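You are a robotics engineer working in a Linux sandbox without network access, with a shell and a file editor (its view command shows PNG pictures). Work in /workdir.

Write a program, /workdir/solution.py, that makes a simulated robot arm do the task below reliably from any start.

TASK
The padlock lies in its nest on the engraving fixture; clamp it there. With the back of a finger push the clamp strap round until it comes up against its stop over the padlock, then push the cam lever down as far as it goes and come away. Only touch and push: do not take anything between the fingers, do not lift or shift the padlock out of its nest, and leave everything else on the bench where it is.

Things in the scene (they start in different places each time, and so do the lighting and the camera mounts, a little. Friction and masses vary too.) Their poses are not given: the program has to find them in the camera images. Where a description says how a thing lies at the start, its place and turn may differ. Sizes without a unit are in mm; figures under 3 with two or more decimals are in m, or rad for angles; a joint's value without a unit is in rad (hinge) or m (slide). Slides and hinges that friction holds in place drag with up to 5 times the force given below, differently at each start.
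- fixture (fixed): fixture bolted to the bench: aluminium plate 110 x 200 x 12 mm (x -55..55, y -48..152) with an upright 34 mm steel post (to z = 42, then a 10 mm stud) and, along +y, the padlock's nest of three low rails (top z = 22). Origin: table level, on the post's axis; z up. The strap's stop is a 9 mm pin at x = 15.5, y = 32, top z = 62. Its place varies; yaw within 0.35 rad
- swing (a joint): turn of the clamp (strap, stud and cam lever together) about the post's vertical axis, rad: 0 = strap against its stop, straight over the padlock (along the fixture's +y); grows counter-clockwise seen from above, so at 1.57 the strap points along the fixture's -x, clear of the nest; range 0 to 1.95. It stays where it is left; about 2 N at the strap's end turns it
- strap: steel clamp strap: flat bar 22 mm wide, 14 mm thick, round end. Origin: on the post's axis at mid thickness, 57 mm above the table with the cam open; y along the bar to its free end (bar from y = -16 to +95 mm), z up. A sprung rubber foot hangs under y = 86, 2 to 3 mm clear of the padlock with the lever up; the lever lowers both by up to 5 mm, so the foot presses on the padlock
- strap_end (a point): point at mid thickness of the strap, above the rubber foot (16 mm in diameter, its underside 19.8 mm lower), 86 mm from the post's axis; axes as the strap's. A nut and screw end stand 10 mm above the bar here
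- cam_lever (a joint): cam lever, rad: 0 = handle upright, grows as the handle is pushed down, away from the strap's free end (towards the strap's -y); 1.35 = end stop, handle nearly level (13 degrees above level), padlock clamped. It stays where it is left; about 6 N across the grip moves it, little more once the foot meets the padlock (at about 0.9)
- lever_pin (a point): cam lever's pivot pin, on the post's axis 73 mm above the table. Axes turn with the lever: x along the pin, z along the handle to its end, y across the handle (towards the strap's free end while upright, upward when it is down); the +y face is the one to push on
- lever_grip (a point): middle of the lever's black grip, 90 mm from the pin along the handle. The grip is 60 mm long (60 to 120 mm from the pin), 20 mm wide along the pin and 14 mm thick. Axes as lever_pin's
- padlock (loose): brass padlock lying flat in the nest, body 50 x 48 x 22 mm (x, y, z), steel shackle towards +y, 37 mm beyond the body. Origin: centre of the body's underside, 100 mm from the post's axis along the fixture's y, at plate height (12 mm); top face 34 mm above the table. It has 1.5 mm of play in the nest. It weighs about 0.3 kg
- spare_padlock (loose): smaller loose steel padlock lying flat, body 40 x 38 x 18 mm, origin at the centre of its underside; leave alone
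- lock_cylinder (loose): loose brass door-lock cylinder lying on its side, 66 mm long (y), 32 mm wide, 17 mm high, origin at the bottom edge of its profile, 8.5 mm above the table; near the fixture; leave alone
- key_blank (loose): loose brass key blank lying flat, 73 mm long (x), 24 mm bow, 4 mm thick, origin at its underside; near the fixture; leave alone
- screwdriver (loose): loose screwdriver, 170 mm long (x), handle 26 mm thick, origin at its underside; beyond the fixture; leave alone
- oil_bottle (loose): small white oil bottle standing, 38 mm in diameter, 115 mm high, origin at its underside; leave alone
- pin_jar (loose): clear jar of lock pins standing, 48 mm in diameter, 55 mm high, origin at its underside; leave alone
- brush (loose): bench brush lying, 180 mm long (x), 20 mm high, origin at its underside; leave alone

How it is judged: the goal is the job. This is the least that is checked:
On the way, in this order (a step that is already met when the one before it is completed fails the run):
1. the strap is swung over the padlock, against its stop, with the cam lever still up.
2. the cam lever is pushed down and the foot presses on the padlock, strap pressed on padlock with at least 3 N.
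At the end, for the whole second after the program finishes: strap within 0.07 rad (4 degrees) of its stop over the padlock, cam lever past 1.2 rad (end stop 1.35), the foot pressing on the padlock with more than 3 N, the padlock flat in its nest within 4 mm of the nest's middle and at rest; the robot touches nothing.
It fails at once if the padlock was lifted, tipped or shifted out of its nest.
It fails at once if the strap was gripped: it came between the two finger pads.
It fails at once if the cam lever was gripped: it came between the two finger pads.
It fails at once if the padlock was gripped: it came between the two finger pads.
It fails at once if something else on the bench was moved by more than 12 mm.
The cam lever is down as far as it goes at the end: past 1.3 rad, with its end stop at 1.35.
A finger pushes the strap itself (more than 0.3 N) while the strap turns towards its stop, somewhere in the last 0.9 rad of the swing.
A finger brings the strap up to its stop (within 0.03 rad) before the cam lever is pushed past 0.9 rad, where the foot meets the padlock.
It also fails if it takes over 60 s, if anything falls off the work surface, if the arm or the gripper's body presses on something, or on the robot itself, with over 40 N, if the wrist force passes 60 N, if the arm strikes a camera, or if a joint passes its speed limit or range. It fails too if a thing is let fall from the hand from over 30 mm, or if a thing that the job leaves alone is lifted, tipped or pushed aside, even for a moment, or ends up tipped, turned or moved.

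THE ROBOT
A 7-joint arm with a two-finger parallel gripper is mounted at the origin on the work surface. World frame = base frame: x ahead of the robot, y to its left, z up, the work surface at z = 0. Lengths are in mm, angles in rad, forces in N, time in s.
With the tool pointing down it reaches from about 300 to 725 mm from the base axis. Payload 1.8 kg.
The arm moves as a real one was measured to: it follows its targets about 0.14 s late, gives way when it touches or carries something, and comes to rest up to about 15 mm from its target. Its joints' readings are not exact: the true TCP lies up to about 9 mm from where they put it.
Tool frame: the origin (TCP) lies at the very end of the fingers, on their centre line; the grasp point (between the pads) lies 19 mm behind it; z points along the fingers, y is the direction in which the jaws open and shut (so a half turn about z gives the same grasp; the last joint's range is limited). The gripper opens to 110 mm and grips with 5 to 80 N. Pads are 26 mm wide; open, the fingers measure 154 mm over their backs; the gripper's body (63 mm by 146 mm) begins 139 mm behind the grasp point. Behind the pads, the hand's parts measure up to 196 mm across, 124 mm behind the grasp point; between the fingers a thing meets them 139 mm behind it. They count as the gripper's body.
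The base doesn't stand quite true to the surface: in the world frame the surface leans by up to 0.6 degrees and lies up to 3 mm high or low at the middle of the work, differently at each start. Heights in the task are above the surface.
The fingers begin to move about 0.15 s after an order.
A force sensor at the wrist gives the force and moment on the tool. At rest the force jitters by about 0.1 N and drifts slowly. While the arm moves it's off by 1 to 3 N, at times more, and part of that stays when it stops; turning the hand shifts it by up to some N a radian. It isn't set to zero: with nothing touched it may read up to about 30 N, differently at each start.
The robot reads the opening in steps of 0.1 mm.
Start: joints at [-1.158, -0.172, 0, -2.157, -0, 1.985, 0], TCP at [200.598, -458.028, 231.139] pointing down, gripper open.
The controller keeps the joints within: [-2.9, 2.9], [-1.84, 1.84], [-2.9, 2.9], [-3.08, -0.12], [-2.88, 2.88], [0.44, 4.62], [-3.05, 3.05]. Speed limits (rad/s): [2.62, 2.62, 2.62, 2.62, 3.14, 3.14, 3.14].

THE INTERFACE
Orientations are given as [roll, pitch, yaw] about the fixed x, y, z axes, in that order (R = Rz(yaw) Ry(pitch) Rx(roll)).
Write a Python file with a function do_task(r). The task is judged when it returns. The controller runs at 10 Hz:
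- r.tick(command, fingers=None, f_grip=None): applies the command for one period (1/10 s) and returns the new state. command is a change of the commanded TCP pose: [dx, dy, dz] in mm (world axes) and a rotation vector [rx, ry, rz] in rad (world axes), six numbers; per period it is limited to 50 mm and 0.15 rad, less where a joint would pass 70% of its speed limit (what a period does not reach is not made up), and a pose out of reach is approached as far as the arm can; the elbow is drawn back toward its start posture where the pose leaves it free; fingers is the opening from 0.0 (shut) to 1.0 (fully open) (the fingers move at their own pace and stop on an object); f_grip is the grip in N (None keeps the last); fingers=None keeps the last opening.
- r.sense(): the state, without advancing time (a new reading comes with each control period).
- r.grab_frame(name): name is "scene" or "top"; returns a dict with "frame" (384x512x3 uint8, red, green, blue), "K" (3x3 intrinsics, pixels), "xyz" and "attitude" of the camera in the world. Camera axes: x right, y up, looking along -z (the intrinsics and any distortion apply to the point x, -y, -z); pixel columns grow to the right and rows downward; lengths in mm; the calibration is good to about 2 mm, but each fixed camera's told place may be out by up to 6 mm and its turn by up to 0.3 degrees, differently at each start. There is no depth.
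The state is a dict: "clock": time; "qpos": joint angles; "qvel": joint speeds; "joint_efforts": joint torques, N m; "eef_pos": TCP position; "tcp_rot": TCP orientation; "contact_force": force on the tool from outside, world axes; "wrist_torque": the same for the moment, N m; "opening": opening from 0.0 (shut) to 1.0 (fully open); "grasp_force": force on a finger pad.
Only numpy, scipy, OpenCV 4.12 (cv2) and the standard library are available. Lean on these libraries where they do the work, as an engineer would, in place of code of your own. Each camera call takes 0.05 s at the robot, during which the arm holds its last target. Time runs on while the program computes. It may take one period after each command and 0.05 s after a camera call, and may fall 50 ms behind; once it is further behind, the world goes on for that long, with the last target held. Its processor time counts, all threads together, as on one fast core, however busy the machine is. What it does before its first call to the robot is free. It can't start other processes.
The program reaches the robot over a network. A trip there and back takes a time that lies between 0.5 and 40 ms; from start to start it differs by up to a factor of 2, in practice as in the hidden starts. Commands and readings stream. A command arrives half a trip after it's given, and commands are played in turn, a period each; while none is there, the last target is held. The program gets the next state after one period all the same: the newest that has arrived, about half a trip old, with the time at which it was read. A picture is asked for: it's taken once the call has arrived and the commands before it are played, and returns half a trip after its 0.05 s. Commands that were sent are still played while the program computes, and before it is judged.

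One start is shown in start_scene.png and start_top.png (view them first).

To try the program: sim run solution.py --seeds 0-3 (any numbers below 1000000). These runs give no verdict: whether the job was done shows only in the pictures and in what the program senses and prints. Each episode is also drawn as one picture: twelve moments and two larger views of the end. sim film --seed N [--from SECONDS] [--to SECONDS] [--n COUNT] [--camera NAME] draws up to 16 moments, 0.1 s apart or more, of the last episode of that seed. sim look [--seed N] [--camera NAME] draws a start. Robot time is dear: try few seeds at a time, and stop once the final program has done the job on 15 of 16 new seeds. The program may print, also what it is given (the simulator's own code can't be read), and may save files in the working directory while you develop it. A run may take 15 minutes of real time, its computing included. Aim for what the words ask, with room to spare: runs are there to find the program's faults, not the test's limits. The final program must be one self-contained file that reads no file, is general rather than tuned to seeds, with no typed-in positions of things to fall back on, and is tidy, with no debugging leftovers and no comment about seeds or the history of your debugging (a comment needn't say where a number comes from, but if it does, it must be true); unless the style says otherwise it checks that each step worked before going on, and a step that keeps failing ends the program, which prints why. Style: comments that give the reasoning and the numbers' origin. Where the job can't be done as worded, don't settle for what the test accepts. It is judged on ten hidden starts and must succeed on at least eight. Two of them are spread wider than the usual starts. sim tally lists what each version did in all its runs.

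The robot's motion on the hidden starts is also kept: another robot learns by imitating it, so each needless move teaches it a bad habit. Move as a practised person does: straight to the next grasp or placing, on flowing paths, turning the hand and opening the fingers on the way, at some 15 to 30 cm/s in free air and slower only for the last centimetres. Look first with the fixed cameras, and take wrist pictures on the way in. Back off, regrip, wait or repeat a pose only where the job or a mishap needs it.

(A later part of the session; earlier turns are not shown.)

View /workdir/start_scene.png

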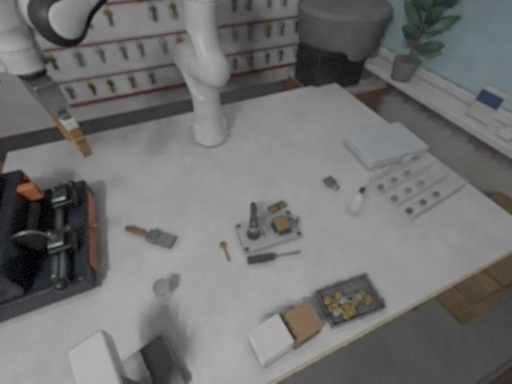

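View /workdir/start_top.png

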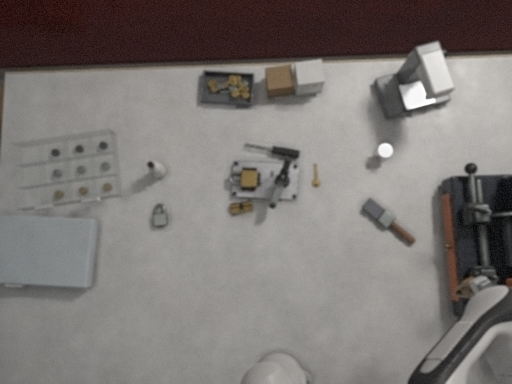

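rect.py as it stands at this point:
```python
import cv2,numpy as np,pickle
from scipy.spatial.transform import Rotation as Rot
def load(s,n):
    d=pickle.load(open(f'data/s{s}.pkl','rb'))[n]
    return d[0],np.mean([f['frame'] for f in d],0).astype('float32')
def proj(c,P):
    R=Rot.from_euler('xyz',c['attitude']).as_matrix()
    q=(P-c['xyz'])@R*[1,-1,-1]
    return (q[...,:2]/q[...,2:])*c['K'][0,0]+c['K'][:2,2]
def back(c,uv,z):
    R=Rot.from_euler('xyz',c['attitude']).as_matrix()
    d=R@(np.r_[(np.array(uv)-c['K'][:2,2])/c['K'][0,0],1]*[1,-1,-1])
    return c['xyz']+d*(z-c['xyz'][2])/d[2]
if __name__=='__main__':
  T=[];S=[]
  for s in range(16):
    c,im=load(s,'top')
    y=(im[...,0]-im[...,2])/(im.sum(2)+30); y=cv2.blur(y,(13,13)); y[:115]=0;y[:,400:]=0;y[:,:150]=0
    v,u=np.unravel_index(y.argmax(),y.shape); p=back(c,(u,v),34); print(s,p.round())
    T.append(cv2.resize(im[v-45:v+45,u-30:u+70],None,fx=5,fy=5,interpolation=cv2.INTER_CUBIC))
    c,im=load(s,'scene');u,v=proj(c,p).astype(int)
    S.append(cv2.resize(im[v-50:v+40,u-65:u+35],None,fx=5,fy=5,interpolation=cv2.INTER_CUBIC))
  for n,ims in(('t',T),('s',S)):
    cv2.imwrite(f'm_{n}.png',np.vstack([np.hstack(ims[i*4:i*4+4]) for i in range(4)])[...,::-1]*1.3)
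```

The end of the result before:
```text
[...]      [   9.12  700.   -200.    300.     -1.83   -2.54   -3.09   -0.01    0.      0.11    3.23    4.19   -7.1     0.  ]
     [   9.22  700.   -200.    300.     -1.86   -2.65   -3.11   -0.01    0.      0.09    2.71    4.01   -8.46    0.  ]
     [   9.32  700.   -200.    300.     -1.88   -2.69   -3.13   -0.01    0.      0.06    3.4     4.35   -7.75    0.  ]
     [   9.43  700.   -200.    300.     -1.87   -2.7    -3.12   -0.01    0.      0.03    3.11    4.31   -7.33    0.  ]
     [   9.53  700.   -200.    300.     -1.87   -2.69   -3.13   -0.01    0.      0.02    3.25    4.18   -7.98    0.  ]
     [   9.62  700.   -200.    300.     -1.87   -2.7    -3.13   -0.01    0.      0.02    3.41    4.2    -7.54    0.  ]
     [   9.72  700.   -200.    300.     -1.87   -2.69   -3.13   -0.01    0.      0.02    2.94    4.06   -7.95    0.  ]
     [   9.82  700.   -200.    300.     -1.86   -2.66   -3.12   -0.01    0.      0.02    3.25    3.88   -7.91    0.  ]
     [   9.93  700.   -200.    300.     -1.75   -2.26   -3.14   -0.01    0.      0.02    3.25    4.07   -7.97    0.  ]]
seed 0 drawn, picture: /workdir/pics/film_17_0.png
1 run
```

```bash
cd /workdir; python3 -c "
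import pickle,cv2,numpy as np
from rect import proj
L,F=pickle.load(open('probe.pkl','rb'));o=[]
for s,a,b in F:
    im=np.pad(a['frame'],((150,150),(150,150),(0,0)));p=proj(a,s['eef_pos'])+150;u,v=p.astype(int)
    z=cv2.resize(im[v-130:v+20,u-70:u+30],None,fx=5,fy=5,interpolation=cv2.INTER_CUBIC);cv2.circle(z,(int((p[0]-u+70.5)*5),int((p[1]-v+130.5)*5)),3,(255,0,0),-1);o.append(z)
cv2.imwrite('z.png',np.clip(np.hstack(o)[...,::-1]*1.4,0,255).astype('uint8'))"
```

View /workdir/z.png

View /workdir/pics/film_17_0.png

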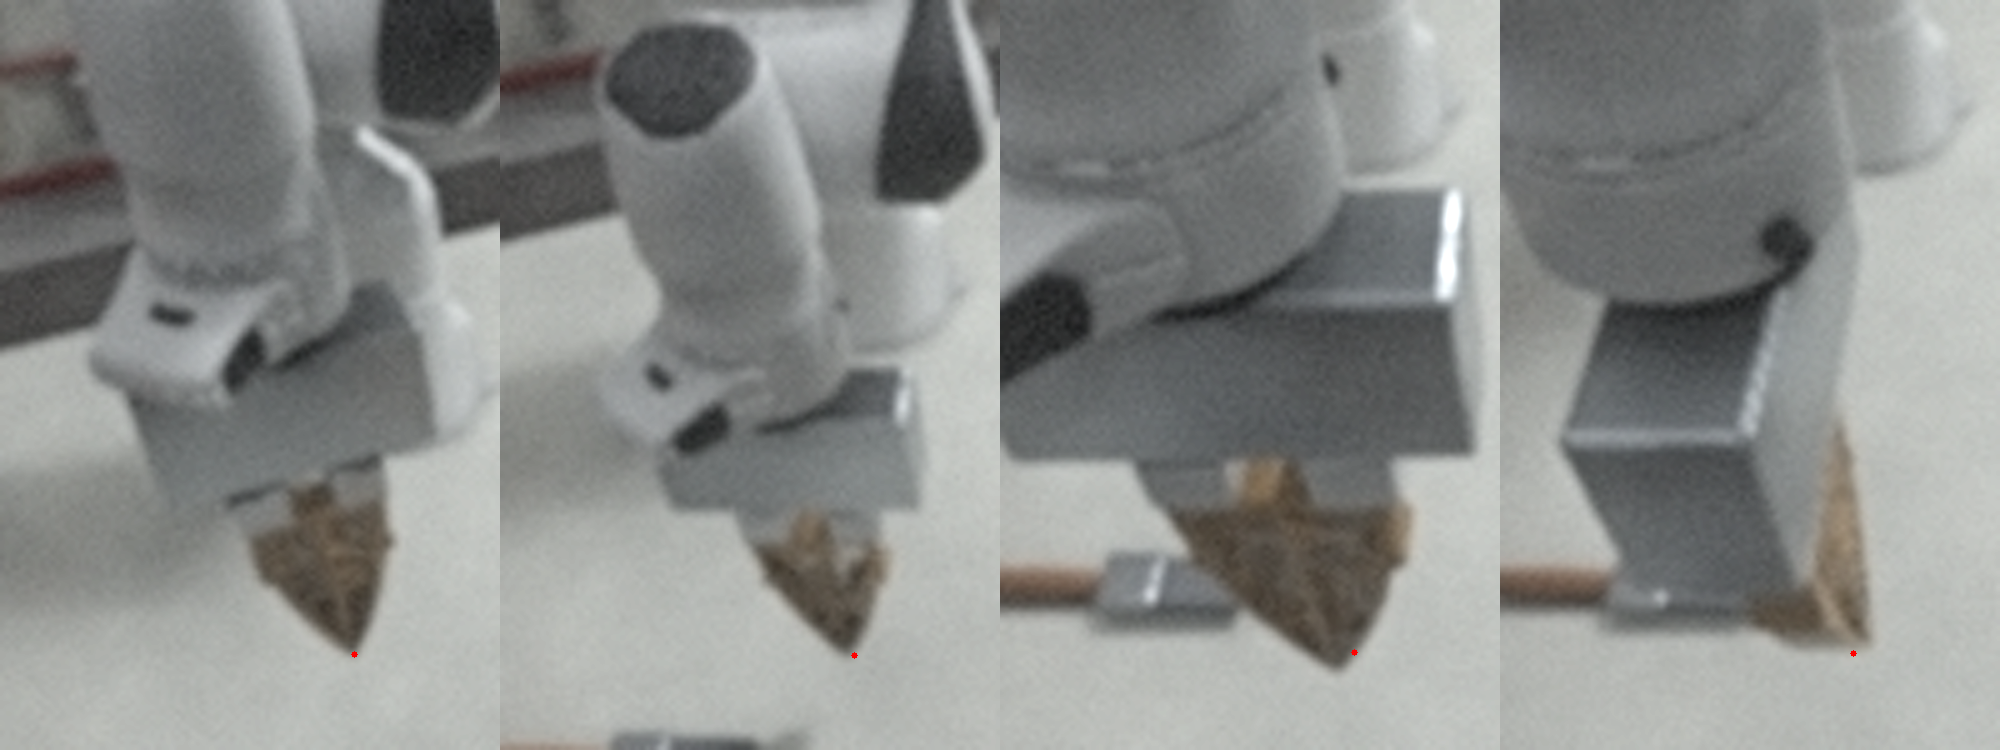

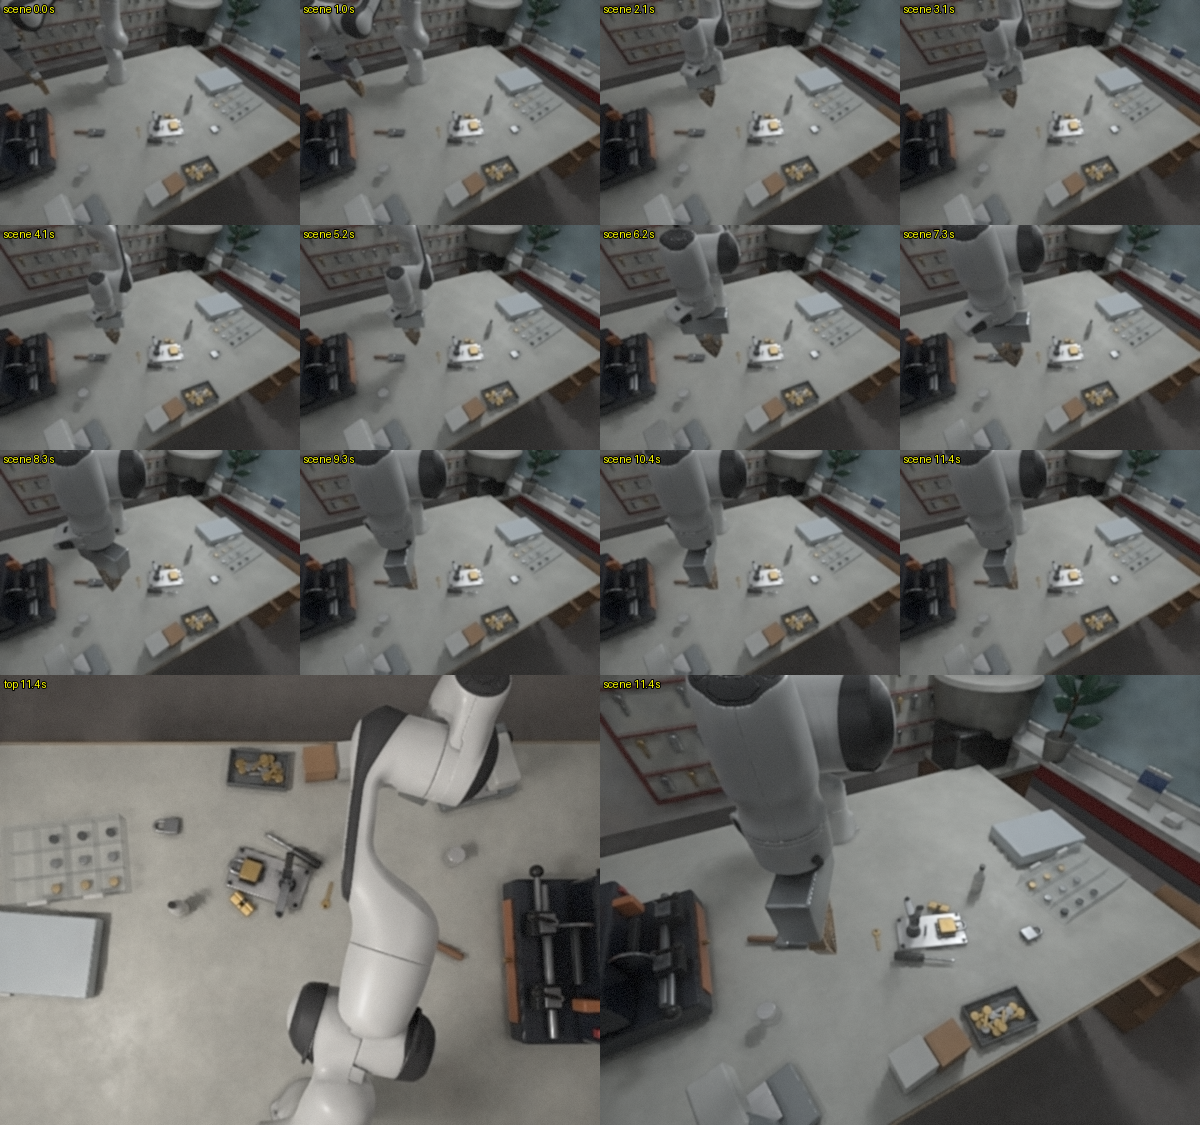

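```bash
cd /workdir; cat > part_mot.py <<'E'


# ---- Motion
PERIOD = 0.1
FREE_SPEED, ACCELERATION, TURN_RATE = 280.0, 500.0, 1.2
FINGER_BACK = 9.0
TIP_HALF_THICKNESS = 3.0
STRAP_PUSH_RADIUS, STRAP_PUSH_Z = 58.0, 45.0
LEVER_PUSH_RADIUS = 95.0


def hand(yaw, tilt=0.0):
    """Tool pointing down, turned by yaw, its top leaning by tilt to its own -y side."""
    return Rotation.from_euler("xyz", np.stack(np.broadcast_arrays(np.pi + tilt, 0, yaw), -1))


def curve(controls, n=80):
    """Smooth curve from the first control point to the last, cutting the corners between."""
    k = min(3, len(controls) - 1)
    knots = np.r_[[0] * k, np.linspace(0, 1, len(controls) - k + 1), [1] * k]
    return interpolate.BSpline(knots, np.array(controls, float), k)(np.linspace(0, 1, n))


class Path:
    """Poses (x, y, z, yaw, tilt) with a speed for each, indexed by distance travelled."""

    def __init__(self, *legs):
        poses = np.vstack([p[i > 0:] for i, (p, _) in enumerate(legs)])
        speed = np.concatenate([np.broadcast_to(v, len(p))[i > 0:] for i, (p, v) in enumerate(legs)]).astype(float)
        step = np.linalg.norm(np.diff(poses[:, :3], axis=0), axis=1)
        turn = np.linalg.norm(np.diff(poses[:, 3:], axis=0), axis=1)
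        speed[1:] = np.minimum(speed[1:], TURN_RATE * step / (turn + 1e-9))
        for i in reversed(range(len(step))):
            speed[i] = min(speed[i], np.sqrt(speed[i + 1] ** 2 + 2 * ACCELERATION * step[i]))
        self.s = np.r_[0, np.cumsum(step)]
        self.leg_ends = self.s[np.cumsum([len(p) - 1 for p, _ in legs])]
        self.points, self.speeds = poses[:, :3], speed
        self.tangents = np.gradient(self.points, self.s, axis=0)
        self.pose = interpolate.interp1d(self.s, poses, axis=0)


class Arm:
    def __init__(self, r):
        self.r = r
        self.state = r.sense()
        self.position = np.array(self.state["eef_pos"], float)
        self.rotation = Rotation.from_euler("xyz", self.state["tcp_rot"])
        self.pose = np.r_[self.position, self.state["tcp_rot"][2], 0.0]
        self.trim = np.zeros(3)

    def command(self, pose):
        position, rotation = pose[:3] + self.trim, hand(*pose[3:])
        change = np.r_[position - self.position, (rotation * self.rotation.inv()).as_rotvec()]
        self.state = self.r.tick(change, fingers=0.0, f_grip=40)
        self.position, self.rotation, self.pose = position, rotation, pose

    def travel(self, path):
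        s = speed = reached = 0.0
        while s < path.s[-1]:
            speed = min(speed + ACCELERATION * PERIOD, np.interp(s + speed * PERIOD / 2, path.s, path.speeds))
            s = min(s + speed * PERIOD, path.s[-1])
            self.command(path.pose(s))
            tcp = self.state["eef_pos"]
            i = np.linalg.norm(path.points - tcp, axis=1).argmin()
            tangent, error = path.tangents[i], path.points[i] - tcp
            reached = path.s[i] - error @ tangent
            across = error - (error @ tangent) * tangent
            if speed < 150:
                self.trim = np.clip(self.trim + 0.25 * across, -20, 20)
            LOG(self, s, reached, tangent, across)
            yield reached, tangent

    def push(self, path, extra):
        contact, stop = path.leg_ends[1], path.leg_ends[2]
        free, drag, trail = [], [], []
        for reached, tangent in self.travel(path):
            force = np.array(self.state["contact_force"])
            trail.append(reached)
            if reached < contact - 18:
                free.append(force)
                continue
            load = -(force - np.mean(free[-4:], axis=0)) @ tangent
            LOGL(load)
            if load > 45:
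                raise Failure("too much force")
            if reached < stop - 18:
                drag.append(load)
            elif load > np.median(drag[-4:]) + extra and trail[-1] - trail[-3] < 1.5:
                return reached - stop
        raise Failure("no stop")


def to_world(fixture, points, yaw, tilt=0.0):
    xyz = place(fixture, points)
    return np.column_stack(np.broadcast_arrays(*xyz.T, fixture[2] + yaw, tilt))


def swing_strap(arm, fixture, swing):
    def poses(angle, gap, z=STRAP_PUSH_Z):
        across = -(STRAP_HALF_WIDTH + FINGER_BACK + gap)
        return to_world(fixture, strap_point(angle, STRAP_PUSH_RADIUS, across, z), angle - np.pi / 2)

    start = arm.pose
    above, low, lead_in = poses(swing, np.array([75, 42, 22]), np.array([190, STRAP_PUSH_Z, STRAP_PUSH_Z]))
    midway = (start + above) / 2
    midway[2] = start[2]
    angles = np.linspace(swing, 0, 90)
    path = Path((curve([start, midway, above, low, lead_in], 300), FREE_SPEED),
                (poses(swing, np.linspace(22, 0, 23)), 60),
                (poses(angles, 0), np.interp(angles, [0.1, 0.5], [25, 70])),
                (poses(0, np.linspace(0, -40, 41)), 20))
    arm.push(path, 6)
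    return Rotation.from_euler("z", -fixture[2]).apply(arm.state["eef_pos"] - poses(0, 0)[0, :3])


def press_lever(arm, fixture):
    def poses(angle, gap):
        off = LEVER_HALF_THICKNESS + TIP_HALF_THICKNESS + gap
        c, s = np.cos(angle), np.sin(angle)
        share = angle / LEVER_STOP
        points = np.stack(np.broadcast_arrays(3 - 6 * share, off * c - LEVER_PUSH_RADIUS * s,
                                              PIN_Z + off * s + LEVER_PUSH_RADIUS * c), -1)
        return to_world(fixture, points, -0.12, 0.35 * share)

    start = np.r_[arm.state["eef_pos"], arm.pose[3:]]
    start[:3] = arm.pose[:3]
    clear = to_world(fixture, [[-32, 60, 55], [-28, 68, 110]], np.array([-np.pi / 2, -1.0]))
    high, lead_in = poses(0, np.array([58, 26]))
    angles = np.linspace(0, LEVER_STOP, 130)
    path = Path((curve([start, *clear, high, lead_in], 200), FREE_SPEED),
                (poses(0, np.linspace(26, 0, 27)), 70),
                (poses(angles, 0), np.interp(angles, [0.9, 1.3], [80, 30])),
                (poses(LEVER_STOP, np.linspace(0, -60, 61)), 25))
    return arm.push(path, 8)


def come_away(arm):
    end = arm.pose + [0, 0, 130, 0, 0]
    end[4] = 0
    speeds = np.r_[[200] * 79, 20]
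    for _ in arm.travel(Path((curve([arm.pose, end]), speeds))):
        pass
    for _ in range(3):
        arm.command(end)


def do_task(r):
    top, scene = View(r, "top"), View(r, "scene")
    _, top_pose = find_fixture(top)
    _, scene_pose = find_again(scene, top_pose)
    _, swing = find_swing(top, top_pose)
    fixture = top_pose.copy()
    if abs(scene_pose[2] - top_pose[2]) < 0.03:
        fixture = (top_pose + scene_pose) / 2
    print(top_pose, scene_pose, swing)
    arm = Arm(r)
    felt = swing_strap(arm, fixture, swing)
    print('felt', felt)
    fixture[:2] = place(fixture, [felt[0], 0, 0])[0, :2]
    print('lever', press_lever(arm, fixture))
    come_away(arm)
E
cat > part_dev.py <<'E'

import pickle,os
_L=[]
def LOG(a,s,reached,t,across):
    st=a.state
    _L.append(np.r_[st['clock'],s,reached,st['eef_pos'],across,a.trim,st['contact_force'],(Rotation.from_euler('xyz',st['tcp_rot'])*a.rotation.inv()).magnitude(),st['opening']*110,0])
def LOGL(l): _L[-1][-1]=l
_do=do_task
def do_task(r):
    np.set_printoptions(suppress=True,precision=2,linewidth=200,threshold=100000)
    try: _do(r)
    finally:
        for l in _L: print(' '.join('%6.1f'%v if i!=15 else '%5.2f'%v for i,v in enumerate(l)))
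E
cat part_vis.py part_mot.py part_dev.py > dev.py; sim run dev.py --seeds 0
```

```text
seed 0: ran (14.07 s)
  peaks (forces smoothed over 0.04 s; joint_speed as a share of its limit): {'wrist_N': 14.59, 'joint_speed': 0.41}
  printed:
    [564.04  53.4   -0.35] [549.24  56.59  -0.34] 1.700000000000001
    felt [ 0.79 -0.48 -1.22]
    lever -0.5413362452806609
       0.3    5.0    0.0  200.6 -457.9  231.3   -0.0    0.0   -0.0   -0.0    0.0   -0.0    2.3    4.9   -7.5  0.01  110.0    0.0
       0.5   15.0    1.2  201.6 -457.2  231.0   -0.4    0.3    0.3   -0.1    0.1    0.1    2.0    4.2   -6.9  0.02  105.2    0.0
       0.6   30.0    5.8  205.4 -454.1  229.6   -1.7    1.1    1.6   -0.1    0.1    0.1    1.3    4.1   -8.5  0.04   71.4    0.0
       0.7   50.0   15.9  212.7 -446.9  227.4   -3.6    2.3    3.8   -0.1    0.1    0.1    1.2    4.8   -7.7  0.06   30.5    0.0
       0.8   75.0   32.0  223.3 -434.6  225.7   -5.4    3.5    5.5   -0.1    0.1    0.1   -0.4    2.3   -6.9  0.08    4.2    0.0
       0.8  103.0   54.1  237.0 -417.2  225.0   -7.1    4.7    5.9   -0.1    0.1    0.1    1.9    2.0   -7.5  0.09    0.5    0.0
       0.9  131.0   81.6  253.4 -395.1  225.2   -8.6    5.7    5.3   -0.1    0.1    0.1    1.2    2.7   -8.8  0.09    0.5    0.0
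       1.1  159.0  111.6  270.3 -370.3  225.6   -9.3    6.1    4.2   -0.1    0.1    0.1    2.2    4.7   -7.0  0.09    0.5    0.0
       1.1  187.0  141.8  286.4 -344.8  225.5   -9.0    6.0    3.1   -0.1    0.1    0.1    3.1    4.8   -7.6  0.09    0.5    0.0
       1.2  215.0  171.2  301.4 -319.5  224.8   -8.1    5.3    2.4   -0.1    0.1    0.1    1.5    4.9   -7.5  0.09    0.5    0.0
       1.4  243.0  199.9  315.5 -294.5  223.3   -6.7    4.5    2.2   -0.1    0.1    0.1    1.1    6.1   -9.8  0.08    0.5    0.0
       1.4  271.0  228.2  329.2 -269.8  221.2   -5.1    3.5    2.1   -0.1    0.1    0.1    1.7    2.9   -7.6  0.08    0.5    0.0
       1.6  299.0  256.3  342.9 -245.4  218.6   -3.7    2.6    2.0   -0.1    0.1    0.1    1.4    5.7   -7.1  0.08    0.5    0.0
       1.6  327.0  284.2  357.3 -221.8  215.4   -3.2    2.3    1.9   -0.1    0.1    0.1    2.0    5.5   -5.8  0.07    0.5    0.0
       1.8  355.0  311.8  371.5 -198.5  211.6   -2.7    2.0    1.5   -0.1    0.1    0.1    1.8    5.5   -8.1  0.07    0.5    0.0
       1.9  383.0  338.7  384.6 -175.2  208.0   -1.7    1.1    0.3   -0.1    0.1    0.1    2.8    4.0   -8.3  0.06    0.5    0.0
       1.9  411.0  365.0  397.1 -152.2  204.0   -0.4   -0.2   -1.4   -0.1    0.1    0.1    3.5    4.4   -8.0  0.06    0.5    0.0
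       2.0  439.0  391.3  409.8 -129.8  198.2    0.3   -1.2   -2.7   -0.1    0.1    0.1    3.3    4.9   -6.8  0.06    0.5    0.0
       2.1  467.0  418.0  423.0 -107.8  189.8    0.4   -1.7   -3.1   -0.1    0.1    0.1    0.6    5.6   -7.7  0.05    0.5    0.0
       2.2  495.0  445.9  436.1  -85.9  177.9    0.6   -2.0   -2.7   -0.1    0.1    0.1    2.4    4.5   -5.7  0.05    0.5    0.0
       2.4  523.0  474.7  448.4  -64.1  162.8    0.9   -2.5   -2.5   -0.1    0.1    0.1    1.7    4.9   -7.7  0.04    0.5    0.0
       2.5  551.0  503.3  459.5  -44.1  145.1    1.0   -3.1   -2.5   -0.1    0.1    0.1    1.4    5.9   -7.7  0.04    0.5    0.0
       2.5  577.6  530.6  468.7  -27.6  125.0    0.7   -2.9   -1.9   -0.1    0.1    0.1    1.4    4.7   -7.3  0.03    0.5    0.0
       2.6  598.8  557.4  476.1  -13.3  103.2    0.7   -2.4   -1.3   -0.1    0.1    0.1    2.4    4.6   -7.3  0.02    0.5    0.0
       2.8  615.0  582.5  480.9   -1.0   81.8    1.5   -1.9   -0.8   -0.1    0.1    0.1    2.7    6.0   -9.6  0.01    0.5    0.0
       2.9  626.2  604.4  483.2    9.9   63.1    3.1   -1.8   -0.5    0.7   -0.4   -0.1    2.2    3.4   -7.7  0.01    0.5    0.0
       3.0  632.4  621.4  483.8   19.4   49.2    5.3   -1.3   -0.1    2.0   -0.7   -0.1    2.2    4.8   -8.2  0.01    0.5    0.0
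       3.0  638.4  630.2  483.6   26.8   41.9    7.2   -1.3    3.2    3.8   -1.0    0.7    1.1    3.8   -8.0  0.02    0.5    0.0
       3.1  644.4  635.6  485.2   32.3   40.6    6.7   -1.5    4.4    5.4   -1.4    1.8    1.3    4.3   -8.7  0.02    0.5    0.4
       3.2  650.4  641.3  489.5   37.1   42.9    3.6   -0.8    2.1    6.4   -1.6    2.3    1.4    3.9   -7.4  0.01    0.5    0.7
       3.4  656.7  647.4  494.4   42.3   45.9    0.1   -0.0   -0.9    6.4   -1.6    2.1    1.2    3.1   -7.2  0.06    0.5    1.5
       3.5  663.7  652.2  496.6   46.8   47.8   -1.1    0.2   -2.8    6.1   -1.6    1.4    0.1   -0.3   -7.1  0.14    0.5    5.1
       3.5  670.7  651.8  495.4   46.6   47.7    0.0   -0.0   -2.7    6.1   -1.6    0.7    0.3   -1.6   -7.6  0.17    0.5    6.3
       3.6  677.7  653.1  494.1   48.0   47.5    1.6   -0.1   -2.5    6.5   -1.6    0.1   -2.0   -1.8   -5.6  0.18    0.5    6.5
       3.8  684.7  657.2  493.1   51.8   47.7    2.3    0.1   -2.7    7.1   -1.5   -0.6   -1.8   -1.6   -5.6  0.18    0.5    5.9
       3.9  691.7  663.0  492.7   58.0   47.7    2.6   -0.1   -2.7    7.8   -1.6   -1.3   -1.5   -1.4   -4.3  0.19    0.5    6.1
       4.0  698.7  670.1  493.3   65.3   47.6    2.8   -0.5   -2.6    8.5   -1.7   -1.9   -3.3    0.2   -4.4  0.19    0.5    5.1
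       4.0  705.7  677.7  494.9   73.1   47.6    2.9   -0.8   -2.6    9.2   -1.9   -2.6   -3.8    0.2   -2.8  0.19    0.5    5.8
       4.2  712.7  685.2  497.3   80.6   47.5    3.0   -1.3   -2.5    9.9   -2.2   -3.2   -4.5    0.2   -2.9  0.19    0.5    6.5
       4.2  719.7  692.7  500.6   87.8   47.4    3.0   -1.8   -2.4   10.7   -2.7   -3.8   -5.5    1.4   -0.9  0.19    0.5    6.5
       4.3  726.7  700.3  504.9   94.6   47.4    3.0   -2.3   -2.4   11.4   -3.3   -4.4   -5.8    3.0   -2.2  0.20    0.5    5.9
       4.5  733.1  708.1  510.1  101.1   47.4    2.9   -2.9   -2.4   12.2   -4.0   -5.0   -5.7    6.1   -1.8  0.19    0.5    4.3
       4.5  738.3  716.0  516.2  106.9   47.4    2.7   -3.5   -2.4   12.8   -4.9   -5.6   -5.1    7.9   -1.4  0.17    0.5    3.6
       4.7  742.7  723.8  523.0  111.7   47.4    2.3   -3.9   -2.4   13.4   -5.8   -6.2   -5.0    7.8   -0.7  0.15    0.5    4.4
       4.8  746.4  731.0  529.9  115.3   47.4    1.9   -4.2   -2.4   13.9   -6.9   -6.8   -5.9    7.5    0.9  0.14    0.5    6.0
       4.8  749.4  737.6  536.5  117.9   47.4    1.5   -4.5   -2.4   14.3   -8.0   -7.4   -4.5    8.4   -0.4  0.12    0.5    5.0
       5.0  752.0  742.1  541.6  117.5   46.3    0.7   -2.9   -1.3   14.4   -8.7   -7.7   -3.7    8.3   -1.9  0.10    0.5    4.7
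       5.0  754.5  745.4  545.5  115.7   44.2    0.1   -0.4    0.8   14.5   -8.8   -7.5   -4.3    8.0   -1.6  0.10    0.5    5.7
       5.2  757.0  748.9  549.0  115.2   43.2   -0.1    0.6    1.8   14.4   -8.7   -7.1   -5.7    8.4   -2.1  0.09    0.5    7.2
       5.2  759.1  752.0  552.1  115.7   43.4   -0.0    0.4    1.6   14.4   -8.5   -6.7   -3.9    7.4   -1.7  0.06    0.5    5.7
       5.3  761.1  754.1  554.1  115.9   43.4   -0.0    0.4    1.6   14.4   -8.5   -6.2   -3.8    8.9   -1.3  0.04    0.5    5.7
       5.5  763.1  755.7  555.8  115.9   43.5   -0.0    0.5    1.5   14.4   -8.3   -5.9   -4.3    8.8   -2.0  0.03    0.5    6.4
       5.5  765.1  757.0  556.9  115.7   43.5    0.1    0.7    1.5   14.5   -8.2   -5.5   -4.3    9.1   -1.7  0.03    0.5    7.0
       5.7  767.1  758.1  557.9  115.6   43.5    0.2    0.5    1.5   14.5   -8.0   -5.1   -5.5    9.6   -1.8  0.03    0.5    8.9
       5.8  769.1  758.0  557.9  115.6   43.5    0.2    0.5    1.5   14.6   -7.9   -4.7   -5.6    9.2   -2.1  0.03    0.5    8.7
       5.8  771.1  758.1  557.9  115.6   43.6    0.2    0.5    1.4   14.6   -7.8   -4.4   -6.1    9.5   -2.3  0.03    0.5    9.4
       6.0  773.1  758.1  557.9  115.6   43.7    0.2    0.5    1.3   14.6   -7.6   -4.0   -6.4    9.7   -2.0  0.04    0.5    9.7
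       6.0  775.1  758.2  558.0  115.6   43.7    0.2    0.5    1.3   14.7   -7.5   -3.7   -7.4    9.8   -2.0  0.04    0.5   10.7
       6.2  777.1  758.2  558.0  115.6   43.8    0.2    0.5    1.2   14.7   -7.4   -3.4   -7.9   10.1   -2.0  0.04    0.5   11.2
       6.2    5.0   14.6  558.0  115.7   43.9    6.2   -0.5    7.6   16.3   -7.5   -1.5   -8.0    9.8   -2.0  0.04    0.5    0.0
       6.3   15.0   14.9  557.7  115.9   43.9    6.3   -0.6    7.8   17.8   -7.7    0.4   -6.9    8.0   -2.2  0.04    0.5    0.0
       6.5   30.0   15.2  557.3  116.1   44.1    6.4   -0.8    7.7   17.8   -7.7    0.4   -5.2    5.3   -4.8  0.10    0.5    0.0
       6.5   42.5   16.3  557.7  116.2   46.7    5.2   -0.4    5.8   19.2   -7.8    1.9   -3.4    4.1   -8.5  0.16    0.5    0.0
       6.7   53.6   19.1  560.7  116.8   53.9    0.5   -0.1    0.5   19.3   -7.8    2.0    1.6    4.1   -9.2  0.19    0.5    0.0
       6.8   64.0   27.8  567.1  118.1   66.6  -10.5    1.4   -5.3   16.7   -7.5    0.7    2.6    3.8   -8.0  0.20    0.5    0.0
       6.8   74.1   50.0  573.7  119.4   81.5  -20.1    4.1    1.1   11.6   -6.4    1.0    4.7    4.0   -5.8  0.20    0.5    0.0
       7.0   83.9   67.2  577.1  120.6   94.5  -20.6    3.6    5.1    6.5   -5.5    2.2    2.6    4.5   -6.5  0.20    0.5    0.0
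       7.0   93.5   78.3  577.2  121.6  104.6  -17.6    2.4    5.6    2.1   -4.9    3.6    2.9    3.7   -6.7  0.20    0.5    0.0
       7.2  102.9   86.7  575.6  122.2  113.5  -13.4    1.4    4.7   -1.3   -4.6    4.8    3.2    5.9   -6.2  0.20    0.5    0.0
       7.2  112.3   94.9  573.8  121.9  122.6   -8.8    1.0    3.3   -3.5   -4.3    5.6    1.6    5.6   -9.0  0.20    0.5    0.0
       7.3  121.7  103.9  572.7  120.4  132.3   -4.7    1.2    2.0   -4.7   -4.0    6.1    3.1    4.8   -6.7  0.20    0.5    0.0
       7.5  131.7  113.7  572.5  117.7  142.2   -1.3    1.7    1.0   -5.0   -3.6    6.4    1.1    6.8   -7.5  0.20    0.5    0.0
       7.5  144.7  124.3  573.1  113.2  151.6    1.1    2.2    0.9   -4.7   -3.0    6.6    2.9    5.6   -7.9  0.19    0.5    0.0
       7.7  156.2  136.5  573.9  106.0  159.8    2.3    1.7    1.9   -4.1   -2.6    7.1    0.7    4.6   -7.7  0.12    0.5    0.0
       7.8  163.2  149.1  574.1   96.3  165.4    1.0    0.2    1.6   -3.9   -2.6    7.5    0.5    4.8   -6.9  0.05    0.5    0.0
       7.8  170.2  158.6  574.3   86.8  168.8   -1.9    0.7   -0.8   -4.4   -2.4    7.3    2.2    4.4   -7.1  0.03    0.5    0.0
       8.0  177.2  165.6  574.5   79.3  170.2   -4.5    1.6   -2.2   -5.5   -2.0    6.8    1.5    4.7   -7.0  0.02    0.5    0.0
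       8.1  184.2  171.7  573.4   73.1  170.0   -5.5    2.0   -2.0   -6.9   -1.5    6.3    1.8    5.1   -8.2  0.01    0.5    0.6
       8.2  192.2  178.5  570.4   67.0  168.9   -4.7    1.7   -0.9   -8.1   -1.1    6.0    1.1    4.5   -7.8  0.03    0.5   -0.1
       8.2  200.2  186.0  565.9   60.5  168.0   -2.9    1.2    0.2   -8.8   -0.8    6.1    2.2    4.5   -7.7  0.05    0.5    0.3
       8.3  208.2  193.9  562.0   53.5  167.6   -2.0    0.8    0.9   -9.3   -0.6    6.3    0.9    3.8   -6.9  0.05    0.5   -0.9
       8.4  216.2  203.1  557.9   45.3  167.5   -1.5    0.5    0.7   -9.7   -0.4    6.5    0.6    4.5   -7.2  0.05    0.5   -0.4
       8.6  224.2  212.5  553.8   37.0  167.1   -0.8    0.4   -0.2   -9.9   -0.3    6.4    2.8    6.1   -8.2  0.05    0.5    1.8
       8.7  232.2  216.4  552.2   33.3  166.8   -0.7    0.5   -0.8  -10.1   -0.2    6.2    3.3    5.9   -8.0  0.04    0.5    1.7
       8.8  240.2  220.6  550.6   29.5  165.8   -0.7    0.5   -0.8  -10.3   -0.1    6.0    4.7    8.0   -6.6  0.04    0.5    4.4
       8.8  248.2  226.7  548.7   24.1  163.6   -1.0    0.6   -0.4  -10.5    0.1    5.9    3.2    8.1   -7.5  0.04    0.5    3.6
       8.9  256.2  234.3  546.3   17.6  160.2   -1.4    0.5    0.1  -10.8    0.2    6.0    2.5    6.6   -7.0  0.04    0.5    2.2
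       9.1  264.2  242.6  543.7   10.9  156.2   -1.7    0.4    0.5  -11.2    0.3    6.1    3.3    6.5   -5.7  0.04    0.5    2.9
       9.2  272.2  250.6  541.3    4.8  151.8   -1.9    0.2    0.8  -11.7    0.4    6.3    5.0    7.4   -5.3  0.04    0.5    4.4
       9.2  279.4  257.8  539.2   -0.5  147.4   -2.0    0.1    0.9  -12.2    0.4    6.5    4.6    7.4   -5.1  0.03    0.5    4.3
       9.3  285.8  265.1  536.7   -5.5  142.8   -1.8   -0.0    0.8  -12.7    0.4    6.7    5.0    7.1   -5.3  0.03    0.5    4.1
       9.4  291.4  272.1  534.1  -10.0  138.2   -1.2   -0.1    0.6  -13.0    0.3    6.9    4.5    7.1   -4.2  0.03    0.5    4.6
       9.6  296.3  278.3  531.7  -13.7  133.8   -0.4   -0.2    0.3  -13.1    0.3    6.9    4.6    6.7   -5.2  0.02    0.5    3.6
       9.7  300.6  283.6  529.5  -16.7  130.0    0.4   -0.2   -0.0  -13.0    0.3    6.9    4.9    5.7   -4.4  0.02    0.5    3.7
       9.8  304.4  287.9  527.5  -19.0  126.7    1.4   -0.1   -0.3  -12.6    0.2    6.8    4.0    5.9   -4.5  0.02    0.5    3.5
       9.8  307.7  291.4  526.0  -20.8  124.1    2.2   -0.1   -0.5  -12.1    0.2    6.7    4.1    6.3   -4.0  0.02    0.5    4.1
       9.9  310.7  294.1  524.7  -22.1  121.9    2.8   -0.1   -0.6  -11.4    0.2    6.5    3.9    6.4   -4.7  0.02    0.5    3.5
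      10.1  313.7  296.2  523.8  -23.0  120.1    3.2   -0.1   -0.7  -10.6    0.2    6.4    3.9    6.6   -4.7  0.01    0.5    3.5
      10.2  316.2  297.9  523.2  -23.8  118.7    3.6   -0.0   -0.8   -9.7    0.2    6.2    4.1    6.6   -4.9  0.01    0.5    3.4
      10.2  318.7  299.6  522.3  -24.6  117.3    4.0    0.0   -0.9   -8.7    0.2    5.9    3.3    6.1   -4.3  0.01    0.5    3.5
      10.3  321.2  301.0  522.0  -25.1  116.0    4.1   -0.0   -0.9   -7.7    0.2    5.7    3.9    5.4   -4.4  0.01    0.5    3.3
      10.4  323.7  302.7  522.1  -25.7  114.4    3.7   -0.1   -0.7   -6.8    0.1    5.5    3.2    6.0   -4.1  0.01    0.5    3.6
      10.6  326.2  305.1  521.9  -26.5  112.0    3.4   -0.1   -0.6   -5.9    0.1    5.4    3.3    5.5   -3.5  0.01    0.5    4.0
      10.7  328.7  308.1  521.7  -27.5  109.2    3.1   -0.2   -0.5   -5.1    0.0    5.3    3.1    5.1   -3.2  0.01    0.5    4.1
      10.8  331.2  311.1  521.6  -28.4  106.2    2.7   -0.3   -0.3   -4.5   -0.0    5.2    2.0    5.0   -1.0  0.01    0.5    6.0
      10.8  333.7  311.8  522.1  -28.7  105.5    2.1   -0.2   -0.3   -4.0   -0.1    5.1    0.5    5.3    1.1  0.01    0.5    7.8
      10.9  336.2  311.7  522.3  -28.8  105.6    1.9   -0.1   -0.3   -3.5   -0.1    5.0    0.3    5.5    0.8  0.01    0.5    7.6
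      11.1  338.7  312.0  522.4  -28.8  105.3    1.8   -0.1   -0.3   -3.0   -0.2    5.0    0.1    5.5    2.3  0.01    0.5    9.0
      11.2  341.2  312.3  522.5  -28.9  105.0    1.7   -0.1   -0.2   -2.6   -0.2    4.9   -0.8    5.4    3.2  0.01    0.5    9.6
      11.2  343.7  312.7  522.6  -29.1  104.6    1.5   -0.1   -0.2   -2.2   -0.2    4.9   -1.1    5.3    4.7  0.01    0.5   11.0
      11.3  346.2  313.0  522.7  -29.2  104.3    1.3   -0.1   -0.2   -1.9   -0.2    4.8   -1.9    5.2    5.9  0.01    0.5   12.0
      11.4    5.0   32.3  522.7  -29.4  104.0   -1.2   -6.8    0.0   -2.2   -1.9    4.8   -2.0    5.6    6.2  0.03    0.5    0.0
      11.6   15.0   32.4  522.9  -29.2  104.1   -1.4   -7.0    0.0   -2.6   -3.7    4.8   -2.3    4.8    6.0  0.05    0.5    0.0
      11.7   30.0   32.8  522.7  -29.6  104.5   -1.2   -6.5    0.0   -2.6   -3.7    4.8   -0.2    7.5    2.1  0.08    0.5    0.0
      11.8   50.0   34.6  521.8  -30.1  106.3   -0.3   -6.0   -0.0   -2.6   -3.7    4.8    2.2    5.4   -5.7  0.09    0.5    0.0
      11.8   70.0   39.6  520.4  -34.1  111.3    1.1   -2.0    0.0   -2.6   -3.7    4.8    0.9    3.4   -8.0  0.09    0.5    0.0
      11.9   90.0   51.6  519.4  -37.1  123.3    2.1    0.9    0.0   -2.6   -3.7    4.8    3.6    3.2   -9.5  0.09    0.5    0.0
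      12.1  107.4   70.6  519.6  -38.1  142.3    1.9    2.0   -0.0   -2.6   -3.7    4.8    1.8    4.8   -9.7  0.08    0.5    0.0
      12.2  119.4   92.2  520.4  -37.7  163.8    1.2    1.6   -0.0   -2.3   -3.3    4.8    3.3    4.2   -7.4  0.07    0.5    0.0
      12.2  126.5  111.0  521.1  -36.3  182.7    0.4    0.2   -0.0   -2.2   -3.2    4.8    2.0    6.3   -6.6  0.05    0.5    0.0
      12.3  128.5  123.5  521.8  -35.1  195.1   -0.3   -1.1    0.0   -2.3   -3.5    4.8    2.4    5.8   -6.8  0.04    0.5    0.0
      12.4  130.0  128.9  522.4  -34.7  200.6   -0.9   -1.4    0.0   -2.5   -3.9    4.8    1.0    5.1   -6.4  0.03    0.5    0.0
seed 0 drawn, picture: /workdir/pics/film_18_0.png
1 run
```

View /workdir/pics/film_18_0.png

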